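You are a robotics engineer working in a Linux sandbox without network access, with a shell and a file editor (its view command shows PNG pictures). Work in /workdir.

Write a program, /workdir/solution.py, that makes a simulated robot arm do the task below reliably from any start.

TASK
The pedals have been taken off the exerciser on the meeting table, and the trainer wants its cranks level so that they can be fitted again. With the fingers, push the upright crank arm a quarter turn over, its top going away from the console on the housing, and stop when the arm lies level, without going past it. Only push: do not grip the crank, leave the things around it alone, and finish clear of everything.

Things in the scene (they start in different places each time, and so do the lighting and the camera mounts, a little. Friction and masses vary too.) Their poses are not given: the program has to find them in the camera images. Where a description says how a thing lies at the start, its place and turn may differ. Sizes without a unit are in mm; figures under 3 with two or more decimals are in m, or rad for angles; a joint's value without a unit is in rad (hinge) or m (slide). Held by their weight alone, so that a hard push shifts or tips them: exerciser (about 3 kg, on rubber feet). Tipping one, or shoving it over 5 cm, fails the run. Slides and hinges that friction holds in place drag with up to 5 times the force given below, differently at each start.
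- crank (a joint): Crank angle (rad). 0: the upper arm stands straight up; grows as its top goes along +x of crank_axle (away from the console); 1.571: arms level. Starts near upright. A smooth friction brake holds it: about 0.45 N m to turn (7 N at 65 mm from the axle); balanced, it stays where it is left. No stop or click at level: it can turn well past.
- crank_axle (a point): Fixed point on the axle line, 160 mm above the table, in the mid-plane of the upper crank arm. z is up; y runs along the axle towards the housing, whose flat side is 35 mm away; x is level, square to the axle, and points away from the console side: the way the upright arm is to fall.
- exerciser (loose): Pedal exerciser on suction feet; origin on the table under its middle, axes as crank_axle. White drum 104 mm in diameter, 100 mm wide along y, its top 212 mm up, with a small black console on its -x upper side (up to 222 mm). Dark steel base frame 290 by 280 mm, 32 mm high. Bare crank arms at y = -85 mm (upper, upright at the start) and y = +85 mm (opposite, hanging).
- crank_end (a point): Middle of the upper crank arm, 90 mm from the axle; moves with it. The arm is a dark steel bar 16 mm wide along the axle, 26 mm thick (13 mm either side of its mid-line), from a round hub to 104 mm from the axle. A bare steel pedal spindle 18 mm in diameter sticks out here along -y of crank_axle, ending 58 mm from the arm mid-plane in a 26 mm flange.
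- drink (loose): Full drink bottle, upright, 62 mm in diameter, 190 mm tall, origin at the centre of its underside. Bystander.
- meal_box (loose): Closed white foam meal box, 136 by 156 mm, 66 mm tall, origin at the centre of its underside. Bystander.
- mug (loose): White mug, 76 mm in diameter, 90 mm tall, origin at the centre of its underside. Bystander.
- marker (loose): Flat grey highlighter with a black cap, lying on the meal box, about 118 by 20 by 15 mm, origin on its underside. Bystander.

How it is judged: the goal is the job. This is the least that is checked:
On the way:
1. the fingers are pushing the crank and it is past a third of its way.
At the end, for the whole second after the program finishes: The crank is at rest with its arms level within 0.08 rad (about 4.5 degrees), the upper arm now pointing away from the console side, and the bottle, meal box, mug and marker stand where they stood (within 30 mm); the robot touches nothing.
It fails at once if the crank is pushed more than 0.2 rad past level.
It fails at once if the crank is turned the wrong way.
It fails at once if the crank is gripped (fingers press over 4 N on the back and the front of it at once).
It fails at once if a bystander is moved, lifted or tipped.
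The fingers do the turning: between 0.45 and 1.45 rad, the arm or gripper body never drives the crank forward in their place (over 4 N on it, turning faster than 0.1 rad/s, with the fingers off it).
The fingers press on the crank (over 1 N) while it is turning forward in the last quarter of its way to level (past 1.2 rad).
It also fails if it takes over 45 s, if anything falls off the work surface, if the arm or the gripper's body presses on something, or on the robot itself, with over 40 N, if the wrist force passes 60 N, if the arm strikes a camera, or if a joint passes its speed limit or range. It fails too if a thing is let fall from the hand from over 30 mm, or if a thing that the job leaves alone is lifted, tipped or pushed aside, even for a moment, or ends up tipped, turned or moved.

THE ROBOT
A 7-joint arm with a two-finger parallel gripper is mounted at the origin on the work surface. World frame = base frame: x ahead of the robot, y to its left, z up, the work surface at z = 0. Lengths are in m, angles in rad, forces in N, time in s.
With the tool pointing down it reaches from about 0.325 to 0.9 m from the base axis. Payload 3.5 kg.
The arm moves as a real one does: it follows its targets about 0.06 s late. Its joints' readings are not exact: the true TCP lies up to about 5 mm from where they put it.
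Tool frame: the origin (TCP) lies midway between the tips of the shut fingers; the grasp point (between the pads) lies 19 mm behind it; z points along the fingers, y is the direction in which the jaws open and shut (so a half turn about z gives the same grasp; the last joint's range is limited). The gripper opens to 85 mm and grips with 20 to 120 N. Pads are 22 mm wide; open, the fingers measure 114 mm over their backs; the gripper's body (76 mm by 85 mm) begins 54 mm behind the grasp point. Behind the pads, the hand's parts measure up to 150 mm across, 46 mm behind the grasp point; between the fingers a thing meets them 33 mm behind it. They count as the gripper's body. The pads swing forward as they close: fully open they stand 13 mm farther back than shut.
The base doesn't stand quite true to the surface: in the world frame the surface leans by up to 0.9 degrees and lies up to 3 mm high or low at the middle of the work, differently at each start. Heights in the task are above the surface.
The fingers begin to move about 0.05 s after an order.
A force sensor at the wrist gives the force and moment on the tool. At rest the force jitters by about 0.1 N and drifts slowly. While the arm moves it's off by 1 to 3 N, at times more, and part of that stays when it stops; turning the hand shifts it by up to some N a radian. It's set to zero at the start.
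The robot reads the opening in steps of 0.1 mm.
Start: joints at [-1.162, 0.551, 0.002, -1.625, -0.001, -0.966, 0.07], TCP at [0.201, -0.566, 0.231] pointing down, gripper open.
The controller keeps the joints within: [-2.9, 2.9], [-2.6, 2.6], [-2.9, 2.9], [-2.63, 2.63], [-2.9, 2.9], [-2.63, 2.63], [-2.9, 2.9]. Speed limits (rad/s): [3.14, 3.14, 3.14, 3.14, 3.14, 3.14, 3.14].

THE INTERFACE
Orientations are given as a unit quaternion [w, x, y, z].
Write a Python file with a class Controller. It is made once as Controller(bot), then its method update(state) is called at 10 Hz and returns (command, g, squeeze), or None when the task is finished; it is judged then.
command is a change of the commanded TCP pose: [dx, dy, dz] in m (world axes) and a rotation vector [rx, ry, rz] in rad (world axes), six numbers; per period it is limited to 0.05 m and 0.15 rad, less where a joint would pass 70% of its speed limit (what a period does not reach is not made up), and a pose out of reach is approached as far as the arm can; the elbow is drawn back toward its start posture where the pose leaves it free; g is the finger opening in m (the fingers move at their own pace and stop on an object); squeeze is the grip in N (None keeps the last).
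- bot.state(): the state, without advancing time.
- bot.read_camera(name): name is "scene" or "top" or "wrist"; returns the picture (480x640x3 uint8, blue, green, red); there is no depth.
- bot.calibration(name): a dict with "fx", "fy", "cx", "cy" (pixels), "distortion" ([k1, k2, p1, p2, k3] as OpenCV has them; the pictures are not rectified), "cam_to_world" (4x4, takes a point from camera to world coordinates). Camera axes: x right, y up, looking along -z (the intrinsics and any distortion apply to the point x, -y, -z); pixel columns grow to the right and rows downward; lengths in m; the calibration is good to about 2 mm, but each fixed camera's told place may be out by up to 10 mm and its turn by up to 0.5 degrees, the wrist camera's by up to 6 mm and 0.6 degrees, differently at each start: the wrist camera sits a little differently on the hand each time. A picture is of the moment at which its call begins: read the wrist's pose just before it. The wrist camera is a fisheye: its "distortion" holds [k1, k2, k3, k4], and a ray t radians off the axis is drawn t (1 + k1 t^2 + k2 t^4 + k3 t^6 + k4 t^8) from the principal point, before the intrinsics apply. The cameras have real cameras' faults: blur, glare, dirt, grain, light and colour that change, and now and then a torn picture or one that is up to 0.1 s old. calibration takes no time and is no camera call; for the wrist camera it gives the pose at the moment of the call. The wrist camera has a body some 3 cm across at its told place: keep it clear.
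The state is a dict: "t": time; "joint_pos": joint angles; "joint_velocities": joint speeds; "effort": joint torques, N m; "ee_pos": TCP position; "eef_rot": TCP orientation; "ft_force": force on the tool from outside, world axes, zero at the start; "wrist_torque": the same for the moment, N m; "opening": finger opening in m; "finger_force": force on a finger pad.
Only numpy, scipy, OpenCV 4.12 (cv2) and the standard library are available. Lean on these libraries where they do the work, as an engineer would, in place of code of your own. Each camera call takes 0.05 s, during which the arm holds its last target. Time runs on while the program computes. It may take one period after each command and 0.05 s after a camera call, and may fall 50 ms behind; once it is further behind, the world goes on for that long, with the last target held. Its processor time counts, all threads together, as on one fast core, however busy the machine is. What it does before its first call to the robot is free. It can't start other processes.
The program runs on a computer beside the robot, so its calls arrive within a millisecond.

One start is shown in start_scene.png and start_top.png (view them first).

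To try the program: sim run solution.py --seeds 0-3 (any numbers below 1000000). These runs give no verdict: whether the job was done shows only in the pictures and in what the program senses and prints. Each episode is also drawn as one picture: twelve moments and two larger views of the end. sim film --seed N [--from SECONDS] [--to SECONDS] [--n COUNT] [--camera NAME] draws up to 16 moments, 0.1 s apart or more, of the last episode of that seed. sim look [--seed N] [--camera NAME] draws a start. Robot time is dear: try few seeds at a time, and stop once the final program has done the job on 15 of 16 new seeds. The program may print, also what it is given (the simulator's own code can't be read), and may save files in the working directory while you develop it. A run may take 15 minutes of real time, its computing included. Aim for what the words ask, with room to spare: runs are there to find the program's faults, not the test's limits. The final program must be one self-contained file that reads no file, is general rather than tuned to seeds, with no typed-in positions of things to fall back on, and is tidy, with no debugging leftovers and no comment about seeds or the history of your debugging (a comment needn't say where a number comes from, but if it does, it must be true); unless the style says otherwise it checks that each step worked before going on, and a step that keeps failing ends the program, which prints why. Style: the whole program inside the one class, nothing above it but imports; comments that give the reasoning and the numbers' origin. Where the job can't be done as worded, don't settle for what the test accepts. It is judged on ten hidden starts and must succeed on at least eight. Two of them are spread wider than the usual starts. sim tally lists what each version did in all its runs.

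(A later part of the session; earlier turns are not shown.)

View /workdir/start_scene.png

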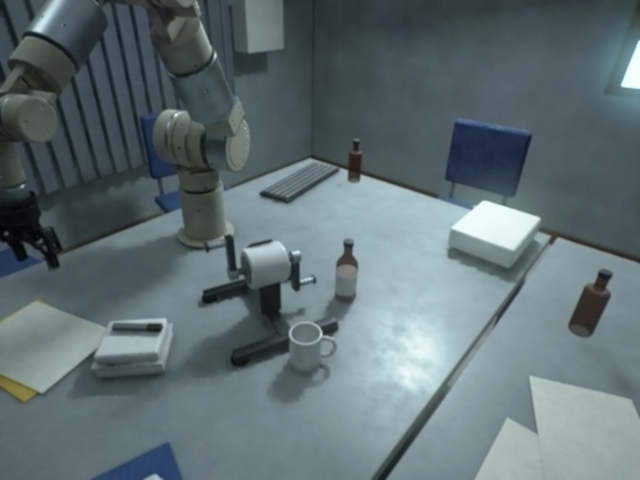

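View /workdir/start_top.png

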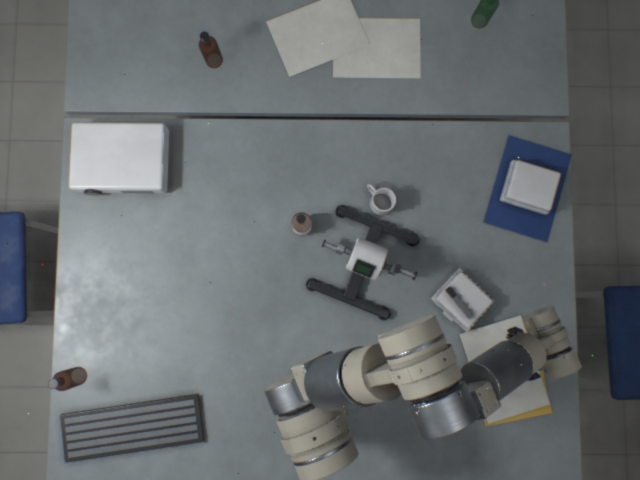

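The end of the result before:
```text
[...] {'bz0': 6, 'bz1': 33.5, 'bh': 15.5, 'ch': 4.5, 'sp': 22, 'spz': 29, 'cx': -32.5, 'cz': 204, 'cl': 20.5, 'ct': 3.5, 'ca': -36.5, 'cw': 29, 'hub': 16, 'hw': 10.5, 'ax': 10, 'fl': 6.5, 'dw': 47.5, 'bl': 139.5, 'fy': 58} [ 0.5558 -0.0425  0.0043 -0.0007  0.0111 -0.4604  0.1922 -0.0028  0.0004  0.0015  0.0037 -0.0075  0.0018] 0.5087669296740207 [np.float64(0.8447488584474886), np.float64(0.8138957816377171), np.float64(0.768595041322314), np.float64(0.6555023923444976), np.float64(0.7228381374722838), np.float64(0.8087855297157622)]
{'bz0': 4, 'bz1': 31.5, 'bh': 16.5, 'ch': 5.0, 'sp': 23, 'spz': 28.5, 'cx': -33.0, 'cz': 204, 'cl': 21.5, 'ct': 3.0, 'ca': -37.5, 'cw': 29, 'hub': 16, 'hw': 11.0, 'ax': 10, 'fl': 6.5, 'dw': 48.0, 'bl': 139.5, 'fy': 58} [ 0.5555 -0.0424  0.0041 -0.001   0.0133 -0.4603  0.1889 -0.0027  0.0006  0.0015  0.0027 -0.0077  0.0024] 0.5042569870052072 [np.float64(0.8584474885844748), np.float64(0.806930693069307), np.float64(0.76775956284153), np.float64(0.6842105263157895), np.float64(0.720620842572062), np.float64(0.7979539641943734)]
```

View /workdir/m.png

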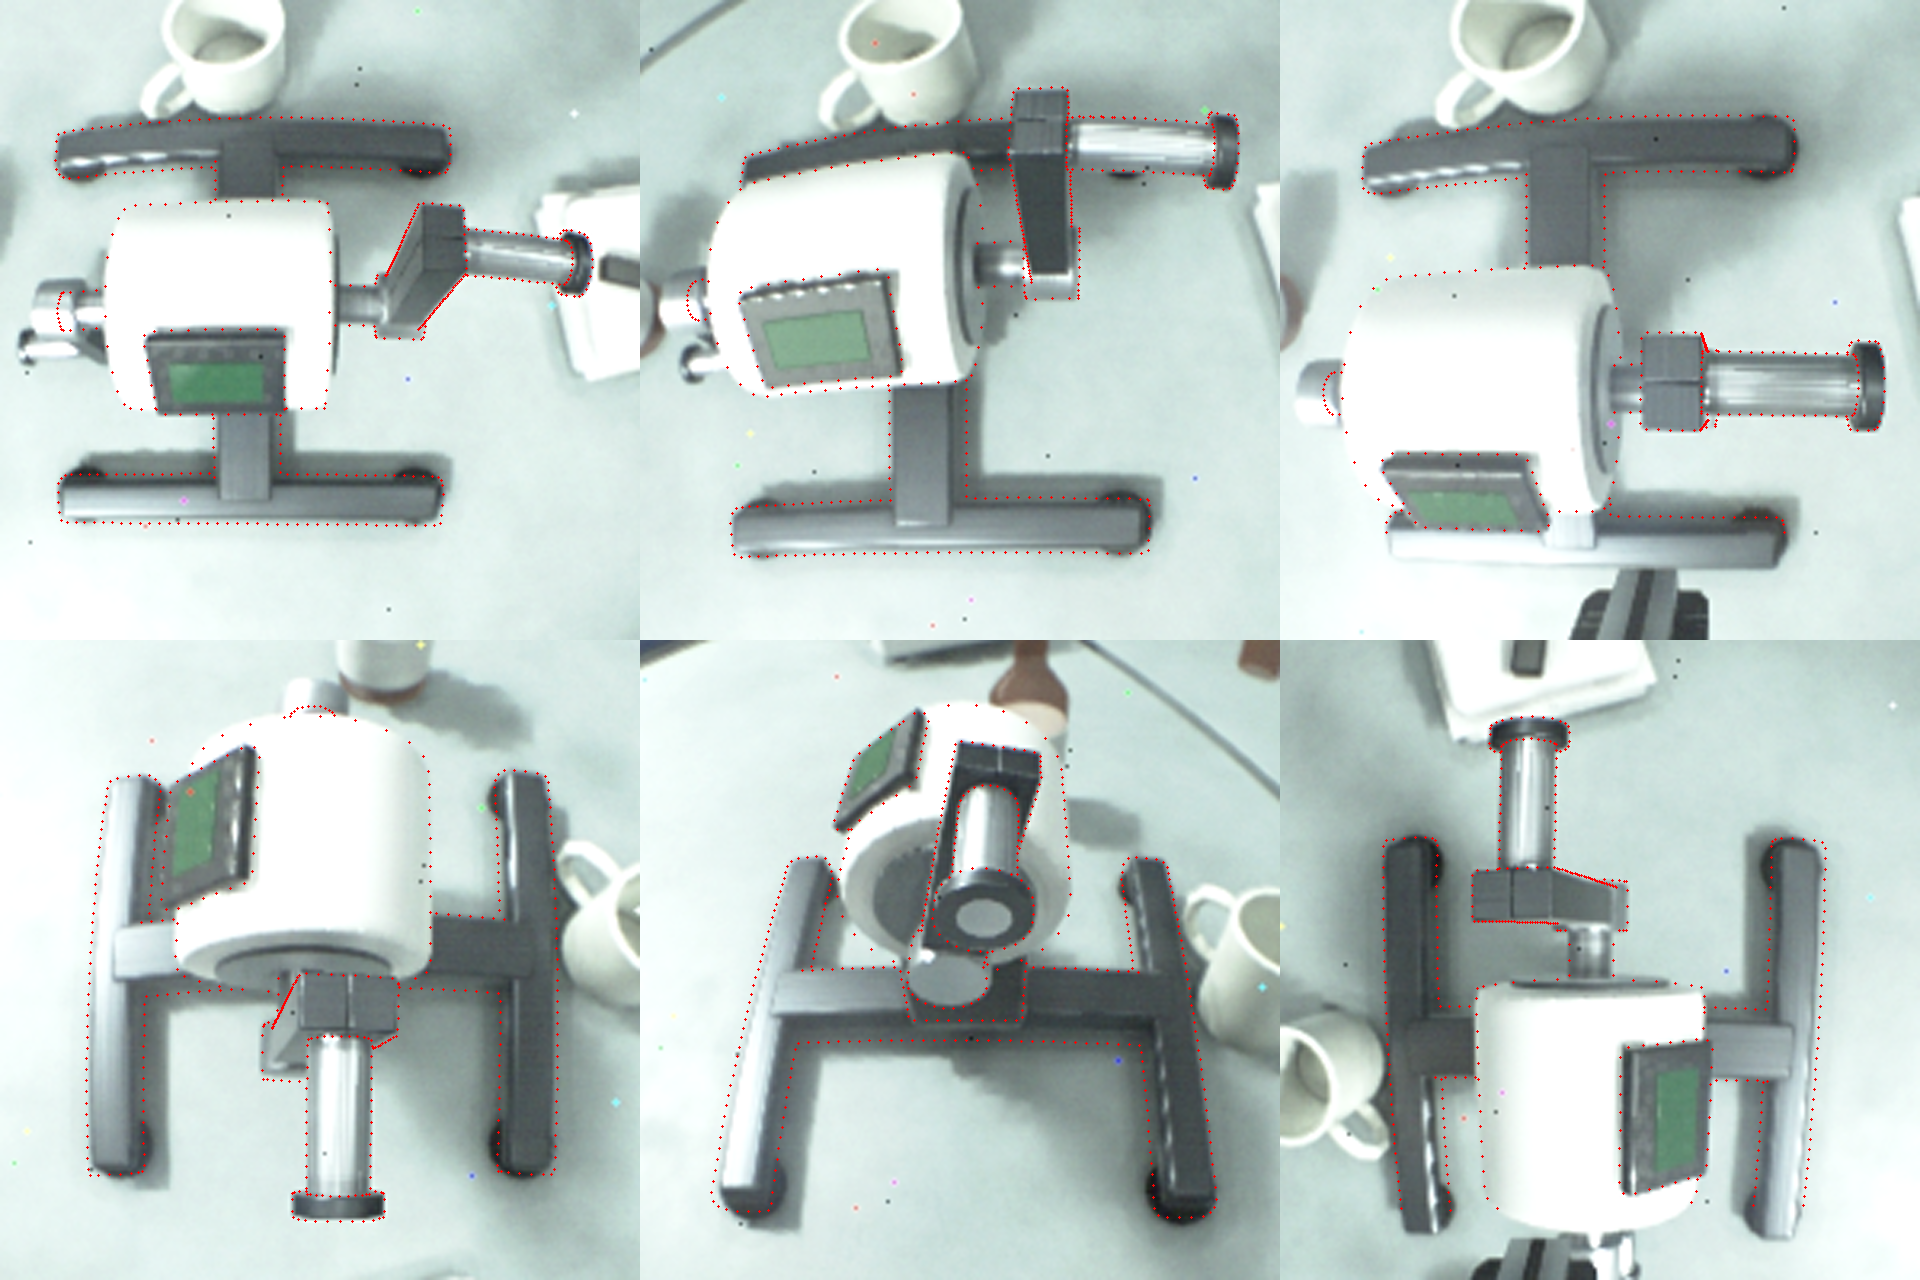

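```bash
cd /workdir; cat > solution.py <<'E'
import cv2
import numpy as np
from scipy.optimize import least_squares
from scipy.spatial.transform import Rotation


class Controller:
    """Pushes the upright crank of a pedal exerciser over until it lies level."""

    class Failed(Exception):
        """A step that could not be completed; the text says why."""

    DT = 0.1
    LEVEL = np.pi / 2

    AXLE_Z = 0.160
    ARM_Y = -0.085
    ARM_HALF = 0.013
    ARM_END = 0.104
    PAD_HALF = 0.011
    SAFE_Z = 0.305

    PLACE, TURN, YAW, CRANK, CAM_SHIFT, CAM_TURN = slice(0, 3), slice(3, 6), 5, 6, slice(7, 10), slice(10, 13)
    SPREAD = np.r_[0.05, 0.05, 0.003, 0.005, 0.005, 0.2, 0.5, [0.002] * 3, [0.004] * 3]

    def __init__(self, bot):
        cv2.setNumThreads(1)
        self.build_model()
        self.templates = [(yaw, self.top_templates(yaw)) for yaw in np.radians(np.arange(-180, 180, 6))]
        self.bot = bot
        self.state = None
        self.fit = None
        self.script = self.run()

    def update(self, state):
        self.state = state
        try:
            command = next(self.script, None)
        except self.Failed as why:
            print(f"Stopped: {why}")
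            return None
        return None if command is None else (command, 0.0, 60.0)

    # ------------------------------------------------------------------ the job

    def run(self):
        yield from self.survey()
        slack = 0.0
        goal = self.LEVEL - 0.17
        for _ in range(4):
            reached = yield from self.push(self.fit[self.CRANK] - slack, goal - slack)
            yield from self.measure(reached + slack)
            angle = self.fit[self.CRANK]
            slack = angle - reached
            print(f"Crank at {angle:.3f} rad, slack {slack:.3f}")
            if angle > self.LEVEL - 0.04:
                return
            goal = self.LEVEL - 0.01
        raise self.Failed("the crank is not level")

    def survey(self):
        self.fit = self.find_from_above()
        yield from self.move_to(self.state["ee_pos"] * [1, 1, 0] + [0, 0, 0.33], self.hand_yaw(), settle=False)
        yield from self.go([-0.09, -0.03, 0.36])
        views = [self.wrist_view()]
        self.search_place(views[0])
        self.search_crank(views, np.arange(-0.7, 0.71, 0.04))
        self.refine(views, self.SPREAD)
        yield from self.go([0, -0.19, self.SAFE_Z], np.pi / 2)
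        views.append(self.wrist_view())
        yield from self.go([-0.09, self.ARM_Y, self.SAFE_Z])
        views.append(self.wrist_view())
        self.refine(views, self.SPREAD)

    def measure(self, expected):
        yield from self.go([-0.04, -0.25, 0.23])
        view = self.wrist_view()
        height = self.fit[2]
        self.fit[self.CRANK] = expected
        self.search_place(view)
        self.search_crank([view], expected + np.arange(-0.4, 0.31, 0.03))
        self.refine([view], self.SPREAD * np.r_[np.ones(7), np.full(6, 1e-3)], self.fit.copy())
        self.fit[2] = height

    def tip_for(self, angle):
        radius = np.interp(angle, [-0.4, 0.7, 1.2], [0.097, 0.083, 0.092])
        s, c = np.sin(angle), np.cos(angle)
        return np.array([radius * s - self.ARM_HALF * c - self.PAD_HALF, self.ARM_Y,
                         self.AXLE_Z + radius * c + self.ARM_HALF * s])

    def angle_for(self, tip):
        x, z = tip[0] + self.PAD_HALF, tip[2] - self.AXLE_Z
        return np.arctan2(x, z) + np.arcsin(self.ARM_HALF / np.hypot(x, z))

    def push(self, start, goal):
        angle = start - (0.2 if start < 1 else 0.1)
        tip = self.tip_for(angle)
        yield from self.go([tip[0], tip[1], max(tip[2] + 0.02, self.tip()[2])], settle=False)
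        yield from self.go(tip, speed=0.12)
        self.zero = self.state["ft_force"].copy()
        while angle < goal:
            angle = min(goal, angle + np.clip(0.35 * (goal - angle), 0.006, 0.03))
            step = self.tip_for(angle) - tip
            tip = tip + step
            yield np.r_[self.frame().apply(step), 0, 0, 0]
            if np.linalg.norm(self.state["ft_force"] - self.zero) > 45:
                break
        yield from self.wait(3)
        reached = self.angle_for(self.tip())
        for size in (0.002, 0.005, 0.008):
            yield np.r_[self.frame().apply([-size * np.cos(reached), 0, size * np.sin(reached)]), 0, 0, 0]
        yield from self.wait(1)
        yield from self.go([*self.tip()[:2], max(0.23, self.AXLE_Z + 0.13 * np.cos(reached) + 0.03)], settle=False)
        return reached

    # ------------------------------------------------------------------ motion

    def frame(self):
        return Rotation.from_euler("xyz", self.fit[self.TURN])

    def tip(self):
        return self.frame().inv().apply(self.state["ee_pos"] - self.fit[self.PLACE])

    def hand(self):
        return Rotation.from_quat(self.state["eef_rot"], scalar_first=True)

    def hand_yaw(self):
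        x, y, _ = self.hand().apply([1, 0, 0])
        return np.arctan2(y, x)

    def wait(self, periods):
        for _ in range(periods):
            yield np.zeros(6)

    def go(self, point, turn=0.0, **options):
        yield from self.move_to(self.fit[self.PLACE] + self.frame().apply(point), self.fit[self.YAW] + turn, **options)

    def move_to(self, target, yaw, speed=0.4, settle=True):
        def polar(p, heading):
            bearing = np.arctan2(p[1], p[0])
            return np.array([np.hypot(p[0], p[1]), bearing, p[2], (heading - bearing + np.pi) % (2 * np.pi) - np.pi])

        for _ in range(3):
            place, hand = self.state["ee_pos"], self.hand()
            a, b = polar(place, self.hand_yaw()), polar(target, yaw)
            d = b - a
            length = np.linalg.norm([d[0], d[1] * max(a[0], b[0]), d[2]])
            steps = int(1.5 * max(length / speed, abs(d[1] + d[3]) / 1.4, abs(d[3]) / 1.4) / self.DT) + 2
            for u in np.linspace(0, 1, steps + 1)[1:]:
                radius, bearing, z, twist = a + d * u * u * (3 - 2 * u)
                next_place = np.array([radius * np.cos(bearing), radius * np.sin(bearing), z])
                next_hand = Rotation.from_euler("xz", [np.pi, bearing + twist])
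                yield np.r_[next_place - place, (next_hand * hand.inv()).as_rotvec()]
                place, hand = next_place, next_hand
            yield from self.wait(3 if settle else 1)
            miss = np.linalg.norm(self.state["ee_pos"] - target)
            if miss < (0.002 if settle else 0.01):
                return
        raise self.Failed(f"the hand stays {1000 * miss:.0f} mm from {target.round(3)}")

    # ------------------------------------------------------------------ top camera

    CELL = 0.004

    def picture(self, name):
        frames = [cv2.cvtColor(self.bot.read_camera(name), cv2.COLOR_BGR2GRAY) for _ in range(3)]
        a, b, c = frames
        grey = np.maximum(np.minimum(a, b), np.minimum(np.maximum(a, b), c))
        return cv2.medianBlur(grey, 3).astype(np.float32)

    @staticmethod
    def intrinsics(calibration):
        c = calibration
        return np.array([[c["fx"], 0, c["cx"]], [0, c["fy"], c["cy"]], [0, 0, 1]])

    def top_templates(self, yaw):
        u, v = np.mgrid[-56:57, -56:57] * self.CELL * 1000
        x, y = u * np.cos(yaw) + v * np.sin(yaw), v * np.cos(yaw) - u * np.sin(yaw)

        def frame(m):
            return (abs(abs(x) - 130) < 15 + m) & (abs(y) < 140 + m) | (abs(x) < 130) & (abs(y) < 19 + m)

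        def contrast(light, dark):
            return (light / light.sum() - dark / dark.sum()).astype(np.float32)

        drum = (abs(x) < 50) & (abs(y) < 48)
        console = (abs(x + 33) < 17) & (abs(y) < 28)
        ring = (abs(x) < 70) & (abs(y) < 68) & ~drum
        seen = abs(x) > 95
        return (contrast(frame(18) & ~frame(2) & seen, frame(0) & seen),
                (contrast(drum & ~console, console) + contrast(drum & ~console, ring))[30:-30, 30:-30] / 2)

    def find_from_above(self):
        calibration = self.bot.calibration("top")
        log = np.log(self.picture("top") + 5)
        pose = calibration["cam_to_world"]
        x, y = np.mgrid[0:1.2:self.CELL, -0.9:0.9:self.CELL]
        maps = []
        for height in (0.025, 0.195):
            rays = (np.dstack([x, y, np.full_like(x, height)]) - pose[:3, 3]) @ pose[:3, :3] * [1, -1, -1]
            columns, rows = cv2.initUndistortRectifyMap(self.intrinsics(calibration), np.asarray(calibration["distortion"], float),
                                                        None, self.intrinsics(calibration), log.shape[::-1], cv2.CV_32FC1)
            pixels = (rays / rays[..., 2:] @ self.intrinsics(calibration).T)[..., :2].astype(np.float32)
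            flat = cv2.remap(cv2.remap(log, columns, rows, cv2.INTER_LINEAR), pixels, None, cv2.INTER_LINEAR,
                             borderMode=cv2.BORDER_REPLICATE)
            maps.append(np.tanh((flat - cv2.GaussianBlur(flat, (0, 0), 15)) / 0.3))
        reachable = abs(np.hypot(x, y) - 0.62) < 0.32
        best = (-np.inf,)
        self.scores = []
        for yaw, (frame, drum) in self.templates:
            a, b = cv2.filter2D(maps[0], -1, frame), cv2.filter2D(maps[1], -1, drum)
            score = np.sqrt(np.maximum(a, 0) * np.maximum(b, 0)) * reachable
            self.scores.append(score)
            i = score.argmax()
            best = max(best, (score.flat[i], x.flat[i], y.flat[i], yaw))
        print("top", np.round(best, 3))
        return np.r_[best[1], best[2], 0, 0, 0, best[3], np.zeros(7)]

    # ------------------------------------------------------------------ wrist camera

    def build_model(self):
        def box(x, z, half_x, half_z, degrees=0):
            c, s = np.cos(np.radians(degrees)), np.sin(np.radians(degrees))
            return np.array([[1, 1], [-1, 1], [-1, -1], [1, -1]]) * [half_x, half_z] @ [[c, s], [-s, c]] + [x, z]

        def disc(z, radius):
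            a = np.linspace(0, 2 * np.pi, 24, endpoint=False)
            return np.c_[radius * np.cos(a), z + radius * np.sin(a)]

        bar = np.array([[15, 27], [10, 32], [-10, 32], [-15, 27], [-15, 14], [-10, 9], [10, 9], [15, 14]])
        dark, either, light = -1, 0, 1
        parts = [
            (bar + [130, 0], -140, 140, dark, False),
            (bar - [130, 0], -140, 140, dark, False),
            (box(0, 23, 130, 9), -19, 19, dark, False),
            (box(0, 75, 35, 45), -22, 22, either, False),
            (disc(160, 52), -48, 48, light, False),
            (box(-33, 204, 21.5, 3.5, 37), -29, 29, dark, False),
            (disc(160, 10), -75, 75, either, False),
            (disc(160, 16), -95.5, -74.5, either, False),
            (disc(160, 16), 74.5, 95.5, either, False),
            (box(0, 212, 13, 52), -93, -77, dark, True),
            (disc(250, 9), -136.5, -93, either, True),
            (disc(250, 13), -143, -136.5, dark, True),
        ]
        along = np.array([0.0, 1.0, 0.0])
        edges, planes, self.first_plane = [], [], []
        for section, y0, y1, tone, turns in parts:
            near, far = (np.insert(section.astype(float), 1, y, axis=1) / 1000 for y in (y0, y1))
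            sides = np.roll(near, -1, axis=0) - near
            normals = np.cross(along, sides / np.linalg.norm(sides, axis=1, keepdims=True))
            self.first_plane.append(len(planes))
            planes += [(n, n @ p, turns) for n, p in zip([*normals, -along, along], [*near, near[0], far[0]])]
            for i, side in enumerate(sides):
                for start, line, other in ((near[i], far[i] - near[i], normals[i - 1]),
                                           (near[i], side, -along), (far[i], side, along)):
                    length = np.linalg.norm(line)
                    count = max(1, int(length / (0.003 if turns else 0.007)))
                    edges += [(start + line * (j + 0.5) / count, line / length, (normals[i], other), tone, turns)
                              for j in range(count)]
        self.edges = np.array(edges, [("point", float, 3), ("tangent", float, 3), ("faces", float, (2, 3)),
                                      ("tone", int), ("turns", int)])
        self.planes = np.array(planes, [("normal", float, 3), ("offset", float), ("turns", int)])

    def wrist_view(self):
        view = dict(self.bot.calibration("wrist"))
        grey = cv2.GaussianBlur(self.picture("wrist"), (0, 0), 0.7)
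        grey /= 8 * np.median(grey[40:260, 170:470]) + 1
        view["gradient"] = np.dstack([cv2.Sobel(grey, -1, 1, 0), cv2.Sobel(grey, -1, 0, 1)])
        view["matrix"] = self.intrinsics(view)
        view["distortion"] = np.asarray(view["distortion"], float)
        return view

    def cameras(self, view, fit):
        told = view["cam_to_world"]
        frame = Rotation.from_euler("xyz", fit[self.TURN]).as_matrix()
        axes = frame.T @ told[:3, :3] @ Rotation.from_rotvec(fit[self.CAM_TURN]).as_matrix()
        eye = frame.T @ (told[:3, 3] + told[:3, :3] @ fit[self.CAM_SHIFT] - fit[self.PLACE])
        back, axle = Rotation.from_rotvec([0, -fit[self.CRANK], 0]).as_matrix(), np.array([0, 0, self.AXLE_Z])
        return np.array([axes, back @ axes]), np.array([eye, back @ (eye - axle) + axle])

    def project(self, view, fit, edges, shift=0.0):
        axes, eyes = self.cameras(view, fit)
        turns = edges["turns"]
        rays = np.einsum("ni,nij->nj", edges["point"] + shift - eyes[turns], axes[turns]) * [1, -1, -1]
        return cv2.fisheye.distortPoints((rays[:, :2] / rays[:, 2:])[None], view["matrix"], view["distortion"])[0]

    def outline(self, view, fit, edges):
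        axes, eyes = self.cameras(view, fit)
        rays = edges["point"] - eyes[edges["turns"]]
        rim = np.einsum("ni,nki->nk", rays, edges["faces"]).prod(axis=1) < 0
        edges, rays = edges[rim], np.einsum("ni,nij->nj", rays[rim], axes[edges["turns"][rim]])

        planes = self.planes
        room = planes["offset"] - (planes["normal"] * eyes[planes["turns"]]).sum(axis=1)
        rate = rays @ np.einsum("ni,nij->jn", planes["normal"], axes[planes["turns"]]) + 1e-12
        enter = np.maximum.reduceat(np.where(rate < 0, room / rate, 0), self.first_plane, axis=1)
        leave = np.minimum.reduceat(np.where(rate > 0, room / rate, 1), self.first_plane, axis=1)
        edges = edges[~(enter < np.minimum(leave, 0.995) - 1e-4).any(axis=1)]

        pixels = self.project(view, fit, edges)
        normals = (self.project(view, fit, edges, 1e-3 * edges["tangent"]) - pixels)[:, ::-1] * [1, -1]
        outward = self.project(view, fit, edges, 1e-3 * edges["faces"].sum(axis=1)) - pixels
        normals *= (np.sign((normals * outward).sum(axis=1)) / (np.linalg.norm(normals, axis=1) + 1e-9))[:, None]
        clear = (pixels[:, 1] < 265) & (np.linalg.norm(pixels - [view["cx"], view["cy"]], axis=1) < 230)
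        return edges[clear], pixels[clear], normals[clear]

    @staticmethod
    def contrast(view, edges, pixels, normals):
        gradient = cv2.remap(view["gradient"], pixels.astype(np.float32), None, cv2.INTER_LINEAR)
        across = gradient[..., 0] * normals[:, :1] + gradient[..., 1] * normals[:, 1:]
        tone = edges["tone"][:, None]
        across = np.where(tone * across > 0, 0, across)
        return across ** 2 / (np.hypot(gradient[..., 0], gradient[..., 1]) + 1e-6)

    def search_place(self, view):
        edges, pixels, normals = self.outline(view, self.fit, self.edges[self.edges["turns"] == 0])
        free = [0, 1, self.YAW]
        slopes = np.array([self.project(view, self.fit + 1e-3 * np.eye(13)[i], edges) - pixels for i in free]) / 1e-3
        trials = np.mgrid[-0.036:0.037:0.003, -0.036:0.037:0.003, -0.09:0.091:0.03].reshape(3, -1).T
        moved = pixels[:, None] + np.einsum("tk,knj->ntj", trials, slopes, optimize=True)
        score = np.minimum(self.contrast(view, edges, moved, normals), 0.04).mean(axis=0)
        self.fit[free] += trials[score.argmax()]
        print("place", trials[score.argmax()].round(3), score.max().round(4), np.median(score).round(4))

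    def search_crank(self, views, angles):
        crank = self.edges[self.edges["turns"] == 1]
        scores = []
        for angle in angles:
            self.fit[self.CRANK] = angle
            score = []
            for view in views:
                edges, pixels, normals = self.outline(view, self.fit, crank)
                near = pixels[:, None] + np.arange(-2, 3)[:, None] * normals[:, None]
                score.append(np.minimum(self.contrast(view, edges, near, normals).max(axis=1), 0.08).mean())
            scores.append(np.mean(score))
        self.fit[self.CRANK] = angles[np.argmax(scores)]
        print("crank", self.fit[self.CRANK].round(3), np.round(np.array(scores) * 1000).astype(int))

    def match(self, view, reach):
        edges, pixels, normals = self.outline(view, self.fit, self.edges)
        offsets = np.arange(-reach, reach + 0.01, 0.25)
        contrast = self.contrast(view, edges, pixels[:, None] + offsets[:, None] * normals[:, None], normals)
        offset = offsets[contrast.argmax(axis=1)]
        found = (abs(offset) < reach) & (contrast.max(axis=1) > 0.015)
        shares = [found[edges["turns"] == turns].mean() for turns in (0, 1)]
        return edges[found], (pixels + offset[:, None] * normals)[found], normals[found], shares

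    def refine(self, views, spread, prior=None):
        if prior is None:
            prior = self.fit * (spread > 0.01)
        for reach in (5, 4, 3, 2, 2):
            matches = [self.match(view, reach) for view in views]

            def residuals(fit):
                misses = [((self.project(view, fit, edges) - pixels) * normals).sum(axis=1)
                          for view, (edges, pixels, normals, _) in zip(views, matches)]
                misses = np.concatenate(misses)
                return np.r_[misses / (1 + (misses / 0.7) ** 2) ** 0.25 / 1.5, (fit - prior) / spread]

            self.fit = least_squares(residuals, self.fit, x_scale=spread, max_nfev=4).x
        print("fit", self.fit.round(4), np.round([m[3] for m in matches], 2).tolist())
E
for s in $(seq 7 30); do sim look --seed $s --camera top >/dev/null; done
cat > dev/toptest.py <<'E'
import sys,pickle,time,cv2,numpy as np
sys.path.insert(0,'.'); from solution import Controller
d=pickle.load(open('data/d0.pkl','rb'))
class B:
    def calibration(s,n): return d[n][1]
    def read_camera(s,n): return s.img
b=B(); c=Controller(b); out=[]
for i in range(31):
    b.img=cv2.imread(f'pics/look_{i}.png') if i else d['top'][0]
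    t=time.time(); f=c.find_from_above(); t=time.time()-t
    S=np.array(c.scores); x,y=np.mgrid[0:1.2:.004,-.9:.9:.004]; far=np.hypot(x-f[0],y-f[1])>.05
    dy=np.array([abs((a-f[5]+np.pi)%(2*np.pi)-np.pi) for a,_ in c.templates])
    print(i,'t %.2f other %.2f flip %.2f r %.2f bear %.0f rel %.0f'%(t,S.max(0)[far].max(),S[dy>.5].max(),np.hypot(*f[:2]),np.degrees(np.arctan2(f[1],f[0])),np.degrees(f[5]-np.arctan2(f[1],f[0]))))
    T=d['top'][1]['cam_to_world']; P=np.array([[f[0],f[1],.2],[f[0]+.13*np.cos(f[5]),f[1]+.13*np.sin(f[5]),.2]]); r=(P-T[:3,3])@T[:3,:3]*[1,-1,-1]; uv=(r/r[:,2:]@c.intrinsics(d['top'][1]).T)[:,:2].astype(int)
    I=b.img.copy(); cv2.arrowedLine(I,tuple(uv[0]),tuple(uv[1]),(0,0,255)); out.append(I[90:350,150:530])
cv2.imwrite('m.png',np.vstack([np.hstack(out[i:i+5]) for i in range(1,31,5)]))
E
python3 dev/toptest.py | paste - -
```

View /workdir/m.png

```text
top [ 0.797  0.572 -0.044 -0.419]	0 t 1.29 other 0.53 flip 0.53 r 0.57 bear -4 rel -20
top [0.946 0.612 0.248 0.733]	1 t 1.31 other 0.44 flip 0.47 r 0.66 bear 22 rel 20
top [ 1.117  0.532 -0.116 -0.105]	2 t 1.23 other 0.53 flip 0.53 r 0.54 bear -12 rel 6
top [ 0.994  0.504 -0.036 -0.209]	3 t 1.30 other 0.53 flip 0.50 r 0.51 bear -4 rel -8
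top [ 0.873  0.464 -0.008 -0.419]	4 t 1.26 other 0.52 flip 0.52 r 0.46 bear -1 rel -23
top [1.096 0.46  0.168 0.314]	5 t 1.17 other 0.49 flip 0.49 r 0.49 bear 20 rel -2
top [0.842 0.504 0.008 0.   ]	6 t 1.18 other 0.53 flip 0.62 r 0.50 bear 1 rel -1
top [ 0.836  0.548 -0.212  0.105]	7 t 1.22 other 0.47 flip 0.47 r 0.59 bear -21 rel 27
top [ 1.009  0.488  0.06  -0.209]	8 t 1.17 other 0.53 flip 0.53 r 0.49 bear 7 rel -19
top [ 1.084  0.58  -0.072  0.628]	9 t 1.09 other 0.48 flip 0.49 r 0.58 bear -7 rel 43
top [ 0.815  0.7   -0.092 -0.524]	10 t 1.10 other 0.50 flip 0.70 r 0.71 bear -7 rel -23
top [ 0.824  0.476 -0.052 -0.419]	11 t 1.09 other 0.37 flip 0.48 r 0.48 bear -6 rel -18
top [ 1.042  0.568  0.04  -0.105]	12 t 1.06 other 0.57 flip 0.53 r 0.57 bear 4 rel -10
top [0.919 0.528 0.14  0.314]	13 t 1.06 other 0.50 flip 0.47 r 0.55 bear 15 rel 3
top [0.818 0.564 0.004 0.   ]	14 t 1.08 other 0.51 flip 0.47 r 0.56 bear 0 rel -0
top [ 0.87   0.636  0.136 -0.105]	15 t 1.09 other 0.50 flip 0.52 r 0.65 bear 12 rel -18
top [ 1.098  0.508 -0.116 -0.419]	16 t 1.19 other 0.60 flip 0.56 r 0.52 bear -13 rel -11
top [ 1.101  0.516 -0.052  0.314]	17 t 1.39 other 0.46 flip 0.58 r 0.52 bear -6 rel 24
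top [ 0.771  0.496  0.068 -0.314]	18 t 1.23 other 0.48 flip 0.60 r 0.50 bear 8 rel -26
top [ 1.051  0.484  0.212 -0.209]	19 t 1.28 other 0.52 flip 0.52 r 0.53 bear 24 rel -36
top [ 0.795  0.488 -0.064  0.209]	20 t 1.26 other 0.51 flip 0.57 r 0.49 bear -7 rel 19
top [ 0.786  0.588  0.076 -0.314]	21 t 1.25 other 0.49 flip 0.49 r 0.59 bear 7 rel -25
top [ 0.685  0.508 -0.068  0.419]	22 t 1.23 other 0.49 flip 0.49 r 0.51 bear -8 rel 32
top [ 0.759  0.648  0.148 -0.628]	23 t 1.21 other 0.47 flip 0.43 r 0.66 bear 13 rel -49
top [ 1.057  0.464 -0.156 -0.105]	24 t 1.16 other 0.52 flip 0.52 r 0.49 bear -19 rel 13
top [ 0.758  0.512 -0.172 -0.105]	25 t 1.17 other 0.51 flip 0.51 r 0.54 bear -19 rel 13
top [0.797 0.632 0.008 0.105]	26 t 1.31 other 0.51 flip 0.68 r 0.63 bear 1 rel 5
top [ 0.739  0.5   -0.024 -0.105]	27 t 1.20 other 0.54 flip 0.48 r 0.50 bear -3 rel -3
top [ 0.822  0.56   0.008 -0.419]	28 t 1.14 other 0.50 flip 0.50 r 0.56 bear 1 rel -25
top [ 0.988  0.508  0.016 -0.314]	29 t 1.28 other 0.54 flip 0.51 r 0.51 bear 2 rel -20
top [ 1.033  0.616 -0.028 -0.209]	30 t 1.37 other 0.63 flip 0.56 r 0.62 bear -3 rel -9
```

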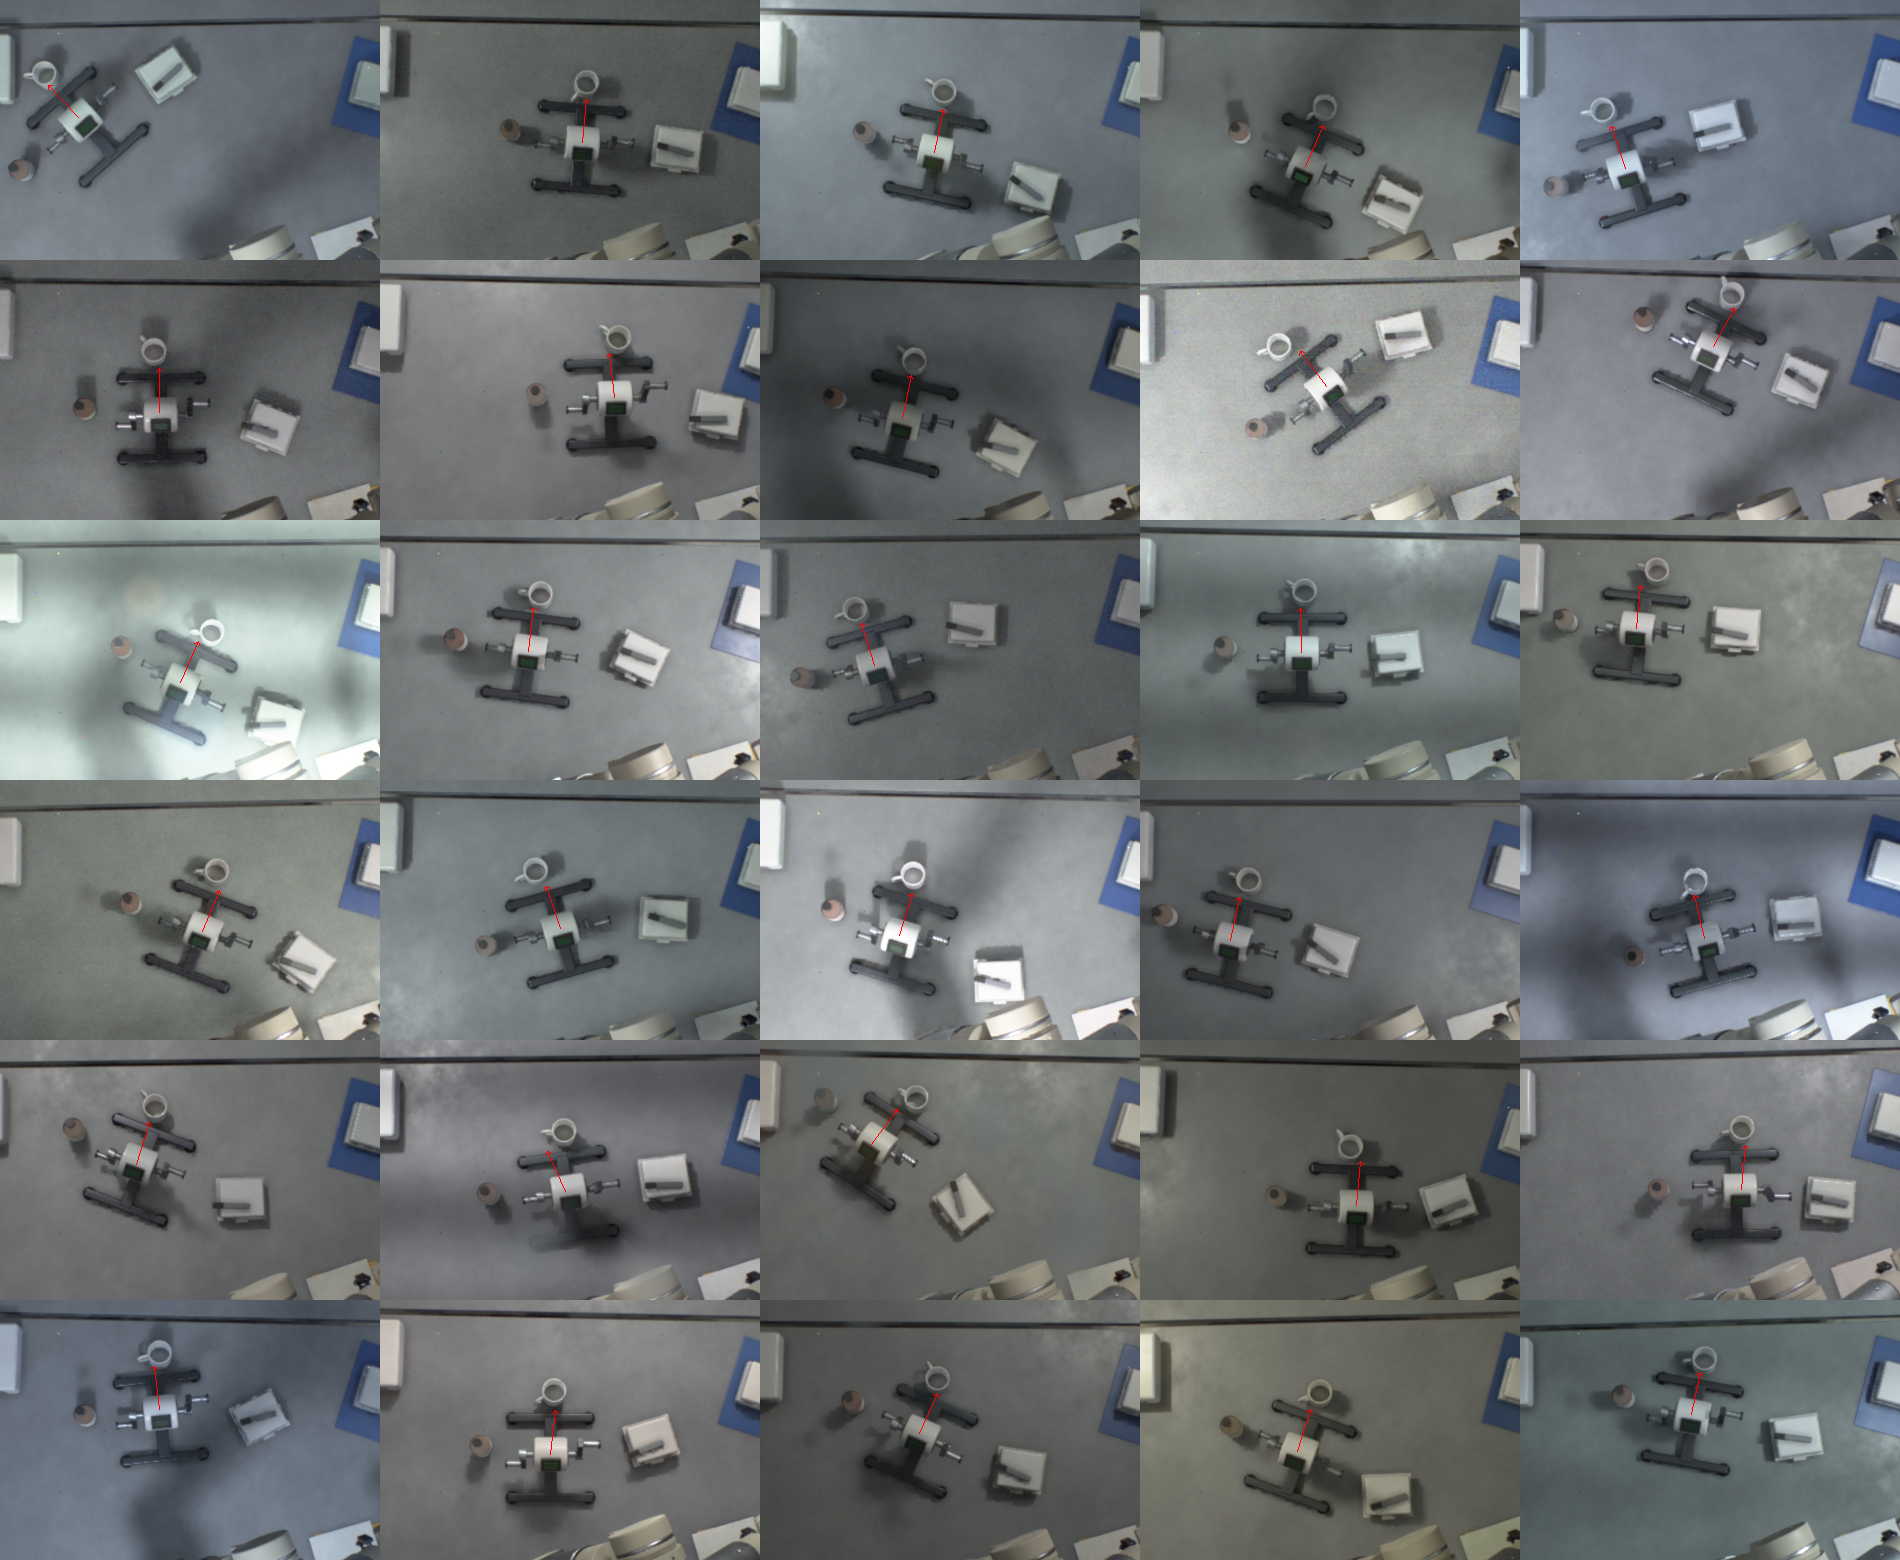

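```bash
cd /workdir; python3 - <<'E'
s=open('solution.py').read()
a=s.index('    def search_place'); b=s.index('    def search_crank')
s=s[:a]+'''    def search_place(self, view, turns):
        fixed = self.edges[self.edges["turns"] == 0]
        shifts = np.mgrid[-0.039:0.04:0.003, -0.039:0.04:0.003].reshape(2, -1).T
        best, unit = (-1, None), np.eye(len(self.fit))
        log = []
        for turn in turns:
            fit = self.fit + turn * unit[self.YAW]
            edges, pixels, normals = (part[::2] for part in self.outline(view, fit, fixed))
            slopes = np.array([self.project(view, fit + 1e-3 * unit[i], edges) - pixels for i in (0, 1)]) / 1e-3
            moved = pixels[:, None] + shifts @ slopes.transpose(1, 0, 2)
            score = np.minimum(self.contrast(view, edges, moved, normals), 0.04).mean(axis=0)
            log.append(int(score.max() * 1e3))
            if score.max() > best[0]:
                best = score.max(), fit + shifts[score.argmax()] @ unit[:2]
        print("place", (best[1] - self.fit)[[0, 1, 5]].round(3), log)
        self.fit = best[1]

'''+s[b:]
s=s.replace('self.search_place(views[0])','self.search_place(views[0], np.add.outer([0, np.pi], np.arange(-0.3, 0.31, 0.05)).ravel())').replace('self.search_place(view)','self.search_place(view, [-0.08, -0.04, 0, 0.04, 0.08])')
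open('solution.py','w').write(s)
E
cat > dev/wrap.txt <<'E'


import pickle as _pk, time as _tm
_Base = Controller
class _Bot:
    def __init__(s, bot): s.bot = bot; s.rec = []
    def state(s): return s.bot.state()
    def calibration(s, n):
        c = s.bot.calibration(n); s.rec.append(('cal', n, c)); return c
    def read_camera(s, n):
        i = s.bot.read_camera(n); s.rec.append(('img', n, i)); return i
class Controller(_Base):
    def __init__(s, bot):
        np.set_printoptions(suppress=True, linewidth=170)
        super().__init__(_Bot(bot)); s._log = []; s._fits = []
    def refine(s, views, *a, **k):
        r = super().refine(views, *a, **k); s._fits.append((sum(1 for x in s.bot.rec if x[:2]==('cal','wrist')), len(views), s.fit.copy())); return r
    def update(s, st):
        r = super().update(st)
        g = s.script; names = []
        while g is not None: names.append(g.__name__); g = g.gi_yieldfrom
        s._log.append(dict(st, cmd=None if r is None else r[0], fit=None if s.fit is None else s.fit.copy(), where=names))
        if r is None:
            key = '%.4f' % s.bot.rec[0][2]['cam_to_world'][0, 3]
            _pk.dump((s.bot.rec, s._log, s._fits), open(f'data/run_{key}.pkl', 'wb')); print('saved', key)
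        return r
E
cat > dev/go.sh <<'E'
cat solution.py dev/wrap.txt > dev/logged.py; sim run dev/logged.py --seeds $1
E
sh dev/go.sh 0-2
```

```text
seed 0: ran (27.82 s, 0.92 s of it while the program computed)
  peaks (forces smoothed over 0.04 s; joint_speed as a share of its limit): {'wrist_N': 20.75, 'joint_speed': 0.4}
  printed:
    top [ 0.797  0.572 -0.044 -0.419]
    place [-0.018  0.    -0.05 ] [13, 15, 16, 20, 23, 25, 24, 18, 17, 14, 12, 11, 11, 11, 12, 15, 17, 19, 20, 20, 16, 14, 12, 11, 12, 11]
    crank 0.22 [13 10 10 11 11 10  7  5  4  3  4  4  5  6  7 10 13 31 45 34 39 51 77 79 77 54 48 45 41 35 30 22 22 21 20 20]
    fit [ 0.5555 -0.0434  0.0018  0.0055  0.0073 -0.4615  0.1945  0.      0.0002 -0.0008  0.0045 -0.0037 -0.0011] [[0.72, 0.99]]
    fit [ 0.5557 -0.0405  0.0023  0.0065  0.0128 -0.4619  0.1929 -0.0031  0.0009 -0.0008  0.002  -0.0058 -0.0023] [[0.73, 0.99], [0.6, 0.77], [0.73, 0.87]]
    place [0.    0.003 0.   ] [19, 20, 21, 19, 17]
    crank 1.358 [20 20 20 22 26 29 30 29 30 33 38 42 43 42 42 40 36 34 34 35 35 31 28 23]
    fit [ 0.5567 -0.0384  0.0029  0.0041  0.0142 -0.461   1.393  -0.0031  0.0009 -0.0008  0.002  -0.0058 -0.0023] [[0.61, 0.49]]
    Crank at 1.393 rad, slack -0.005
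    place [0.    0.003 0.   ] [20, 20, 21, 19, 17]
    crank 1.552 [25 26 27 26 26 26 27 27 26 27 29 34 40 45 45 45 44 41 34 26 22 19 18 17]
    fit [ 0.5567 -0.0385  0.0029  0.0035  0.0154 -0.4624  1.5428 -0.0031  0.0009 -0.0008  0.002  -0.0058 -0.0023] [[0.54, 0.56]]
    Crank at 1.543 rad, slack 0.006
    saved 0.3622
seed 1: ran (29.6 s, 0.9 s of it while the program computed)
  peaks (forces smoothed over 0.04 s; joint_speed as a share of its limit): {'wrist_N': 19.31, 'joint_speed': 0.38}
  printed:
    top [0.94  0.604 0.272 0.733]
    place [ 0.    -0.018 -0.   ] [14, 15, 16, 18, 22, 25, 28, 25, 19, 17, 15, 14, 14, 12, 13, 14, 16, 19, 22, 24, 20, 16, 15, 14, 12, 13]
    crank -0.06 [15 17 17 17 16 14 13 14 15 22 28 29 30 34 46 62 63 50 39 31 25 21 11 10  8  6  5  6  8 10 11 11  9  9 13 14]
    fit [ 0.6063  0.2552 -0.0009  0.0046  0.0102  0.7205 -0.1035 -0.     -0.0001  0.0004  0.0065 -0.0028 -0.0009] [[0.75, 0.84]]
    fit [ 0.6075  0.2526 -0.0008  0.0052  0.015   0.7201 -0.1071  0.0032  0.0003  0.0004  0.0043 -0.0033 -0.0001] [[0.76, 0.84], [0.68, 0.71], [0.7, 0.65]]
    place [ 0.003  0.    -0.04 ] [21, 24, 22, 20, 19]
    crank 1.318 [19 24 28 31 33 37 40 42 43 43 43 43 37 36 38 39 38 38 35 32 29 26 24 22]
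    fit [ 0.6086  0.254  -0.0002  0.003   0.0153  0.7078  1.3238  0.0032  0.0003  0.0004  0.0043 -0.0033 -0.0001] [[0.54, 0.43]]
    Crank at 1.324 rad, slack -0.064
    place [ 0.003  0.    -0.04 ] [23, 25, 24, 22, 20]
    crank 1.49 [26 25 25 26 28 31 33 39 46 51 56 57 58 56 50 40 36 35 33 32 31 28 29 27]
    fit [ 0.6077  0.2537 -0.0003  0.0028  0.0137  0.7219  1.586   0.0032  0.0003  0.0004  0.0043 -0.0033 -0.0001] [[0.6, 0.57]]
    Crank at 1.586 rad, slack -0.008
    saved 0.3641
seed 2: ran (27.97 s, 0.97 s of it while the program computed)
  peaks (forces smoothed over 0.04 s; joint_speed as a share of its limit): {'wrist_N': 21.38, 'joint_speed': 0.4}
  printed:
    top [ 1.102  0.544 -0.116 -0.105]
    place [-0.021 -0.003  0.05 ] [11, 14, 14, 16, 18, 21, 27, 31, 23, 18, 15, 15, 14, 11, 11, 12, 13, 16, 17, 23, 25, 18, 15, 14, 12, 12]
    crank 0.06 [ 8  9 10 10 10  9  6  6  7  8  9  9 12 16 26 27 24 33 48 65 54 38 32 32 29 21 13 11  9  8  9  8  7  5  5  5]
    fit [ 0.5238 -0.1188 -0.0027  0.0007  0.0037 -0.0712  0.0654  0.     -0.0003  0.0011  0.0024 -0.0001 -0.    ] [[0.77, 0.76]]
    fit [ 0.5269 -0.115  -0.0023  0.0047  0.0025 -0.0694  0.0661 -0.0018  0.0018  0.0016  0.003   0.0026  0.0036] [[0.78, 0.78], [0.74, 0.59], [0.72, 0.69]]
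    place [0.003 0.003 0.   ] [17, 20, 22, 20, 16]
    crank 1.478 [18 16 17 19 22 24 25 27 33 36 40 43 45 46 47 48 49 43 40 38 36 35 30 28]
    fit [ 0.5289 -0.1114 -0.0021  0.007   0.0005 -0.064   1.399  -0.0018  0.0018  0.0016  0.003   0.0026  0.0036] [[0.59, 0.51]]
    Crank at 1.399 rad, slack 0.001
    place [0. 0. 0.] [17, 21, 23, 18, 15]
    crank 1.655 [23 23 24 25 25 24 25 27 30 37 40 43 45 46 45 46 47 47 42 38 34 32 30 29]
    fit [ 0.5288 -0.1123 -0.0012  0.0087  0.     -0.0658  1.536  -0.0018  0.0018  0.0016  0.003   0.0026  0.0036] [[0.59, 0.48]]
    Crank at 1.536 rad, slack -0.008
    saved 0.3489
seed 0 drawn, picture: /workdir/pics/film_5_0.png
seed 1 drawn, picture: /workdir/pics/film_5_1.png
seed 2 drawn, picture: /workdir/pics/film_5_2.png
3 run
```

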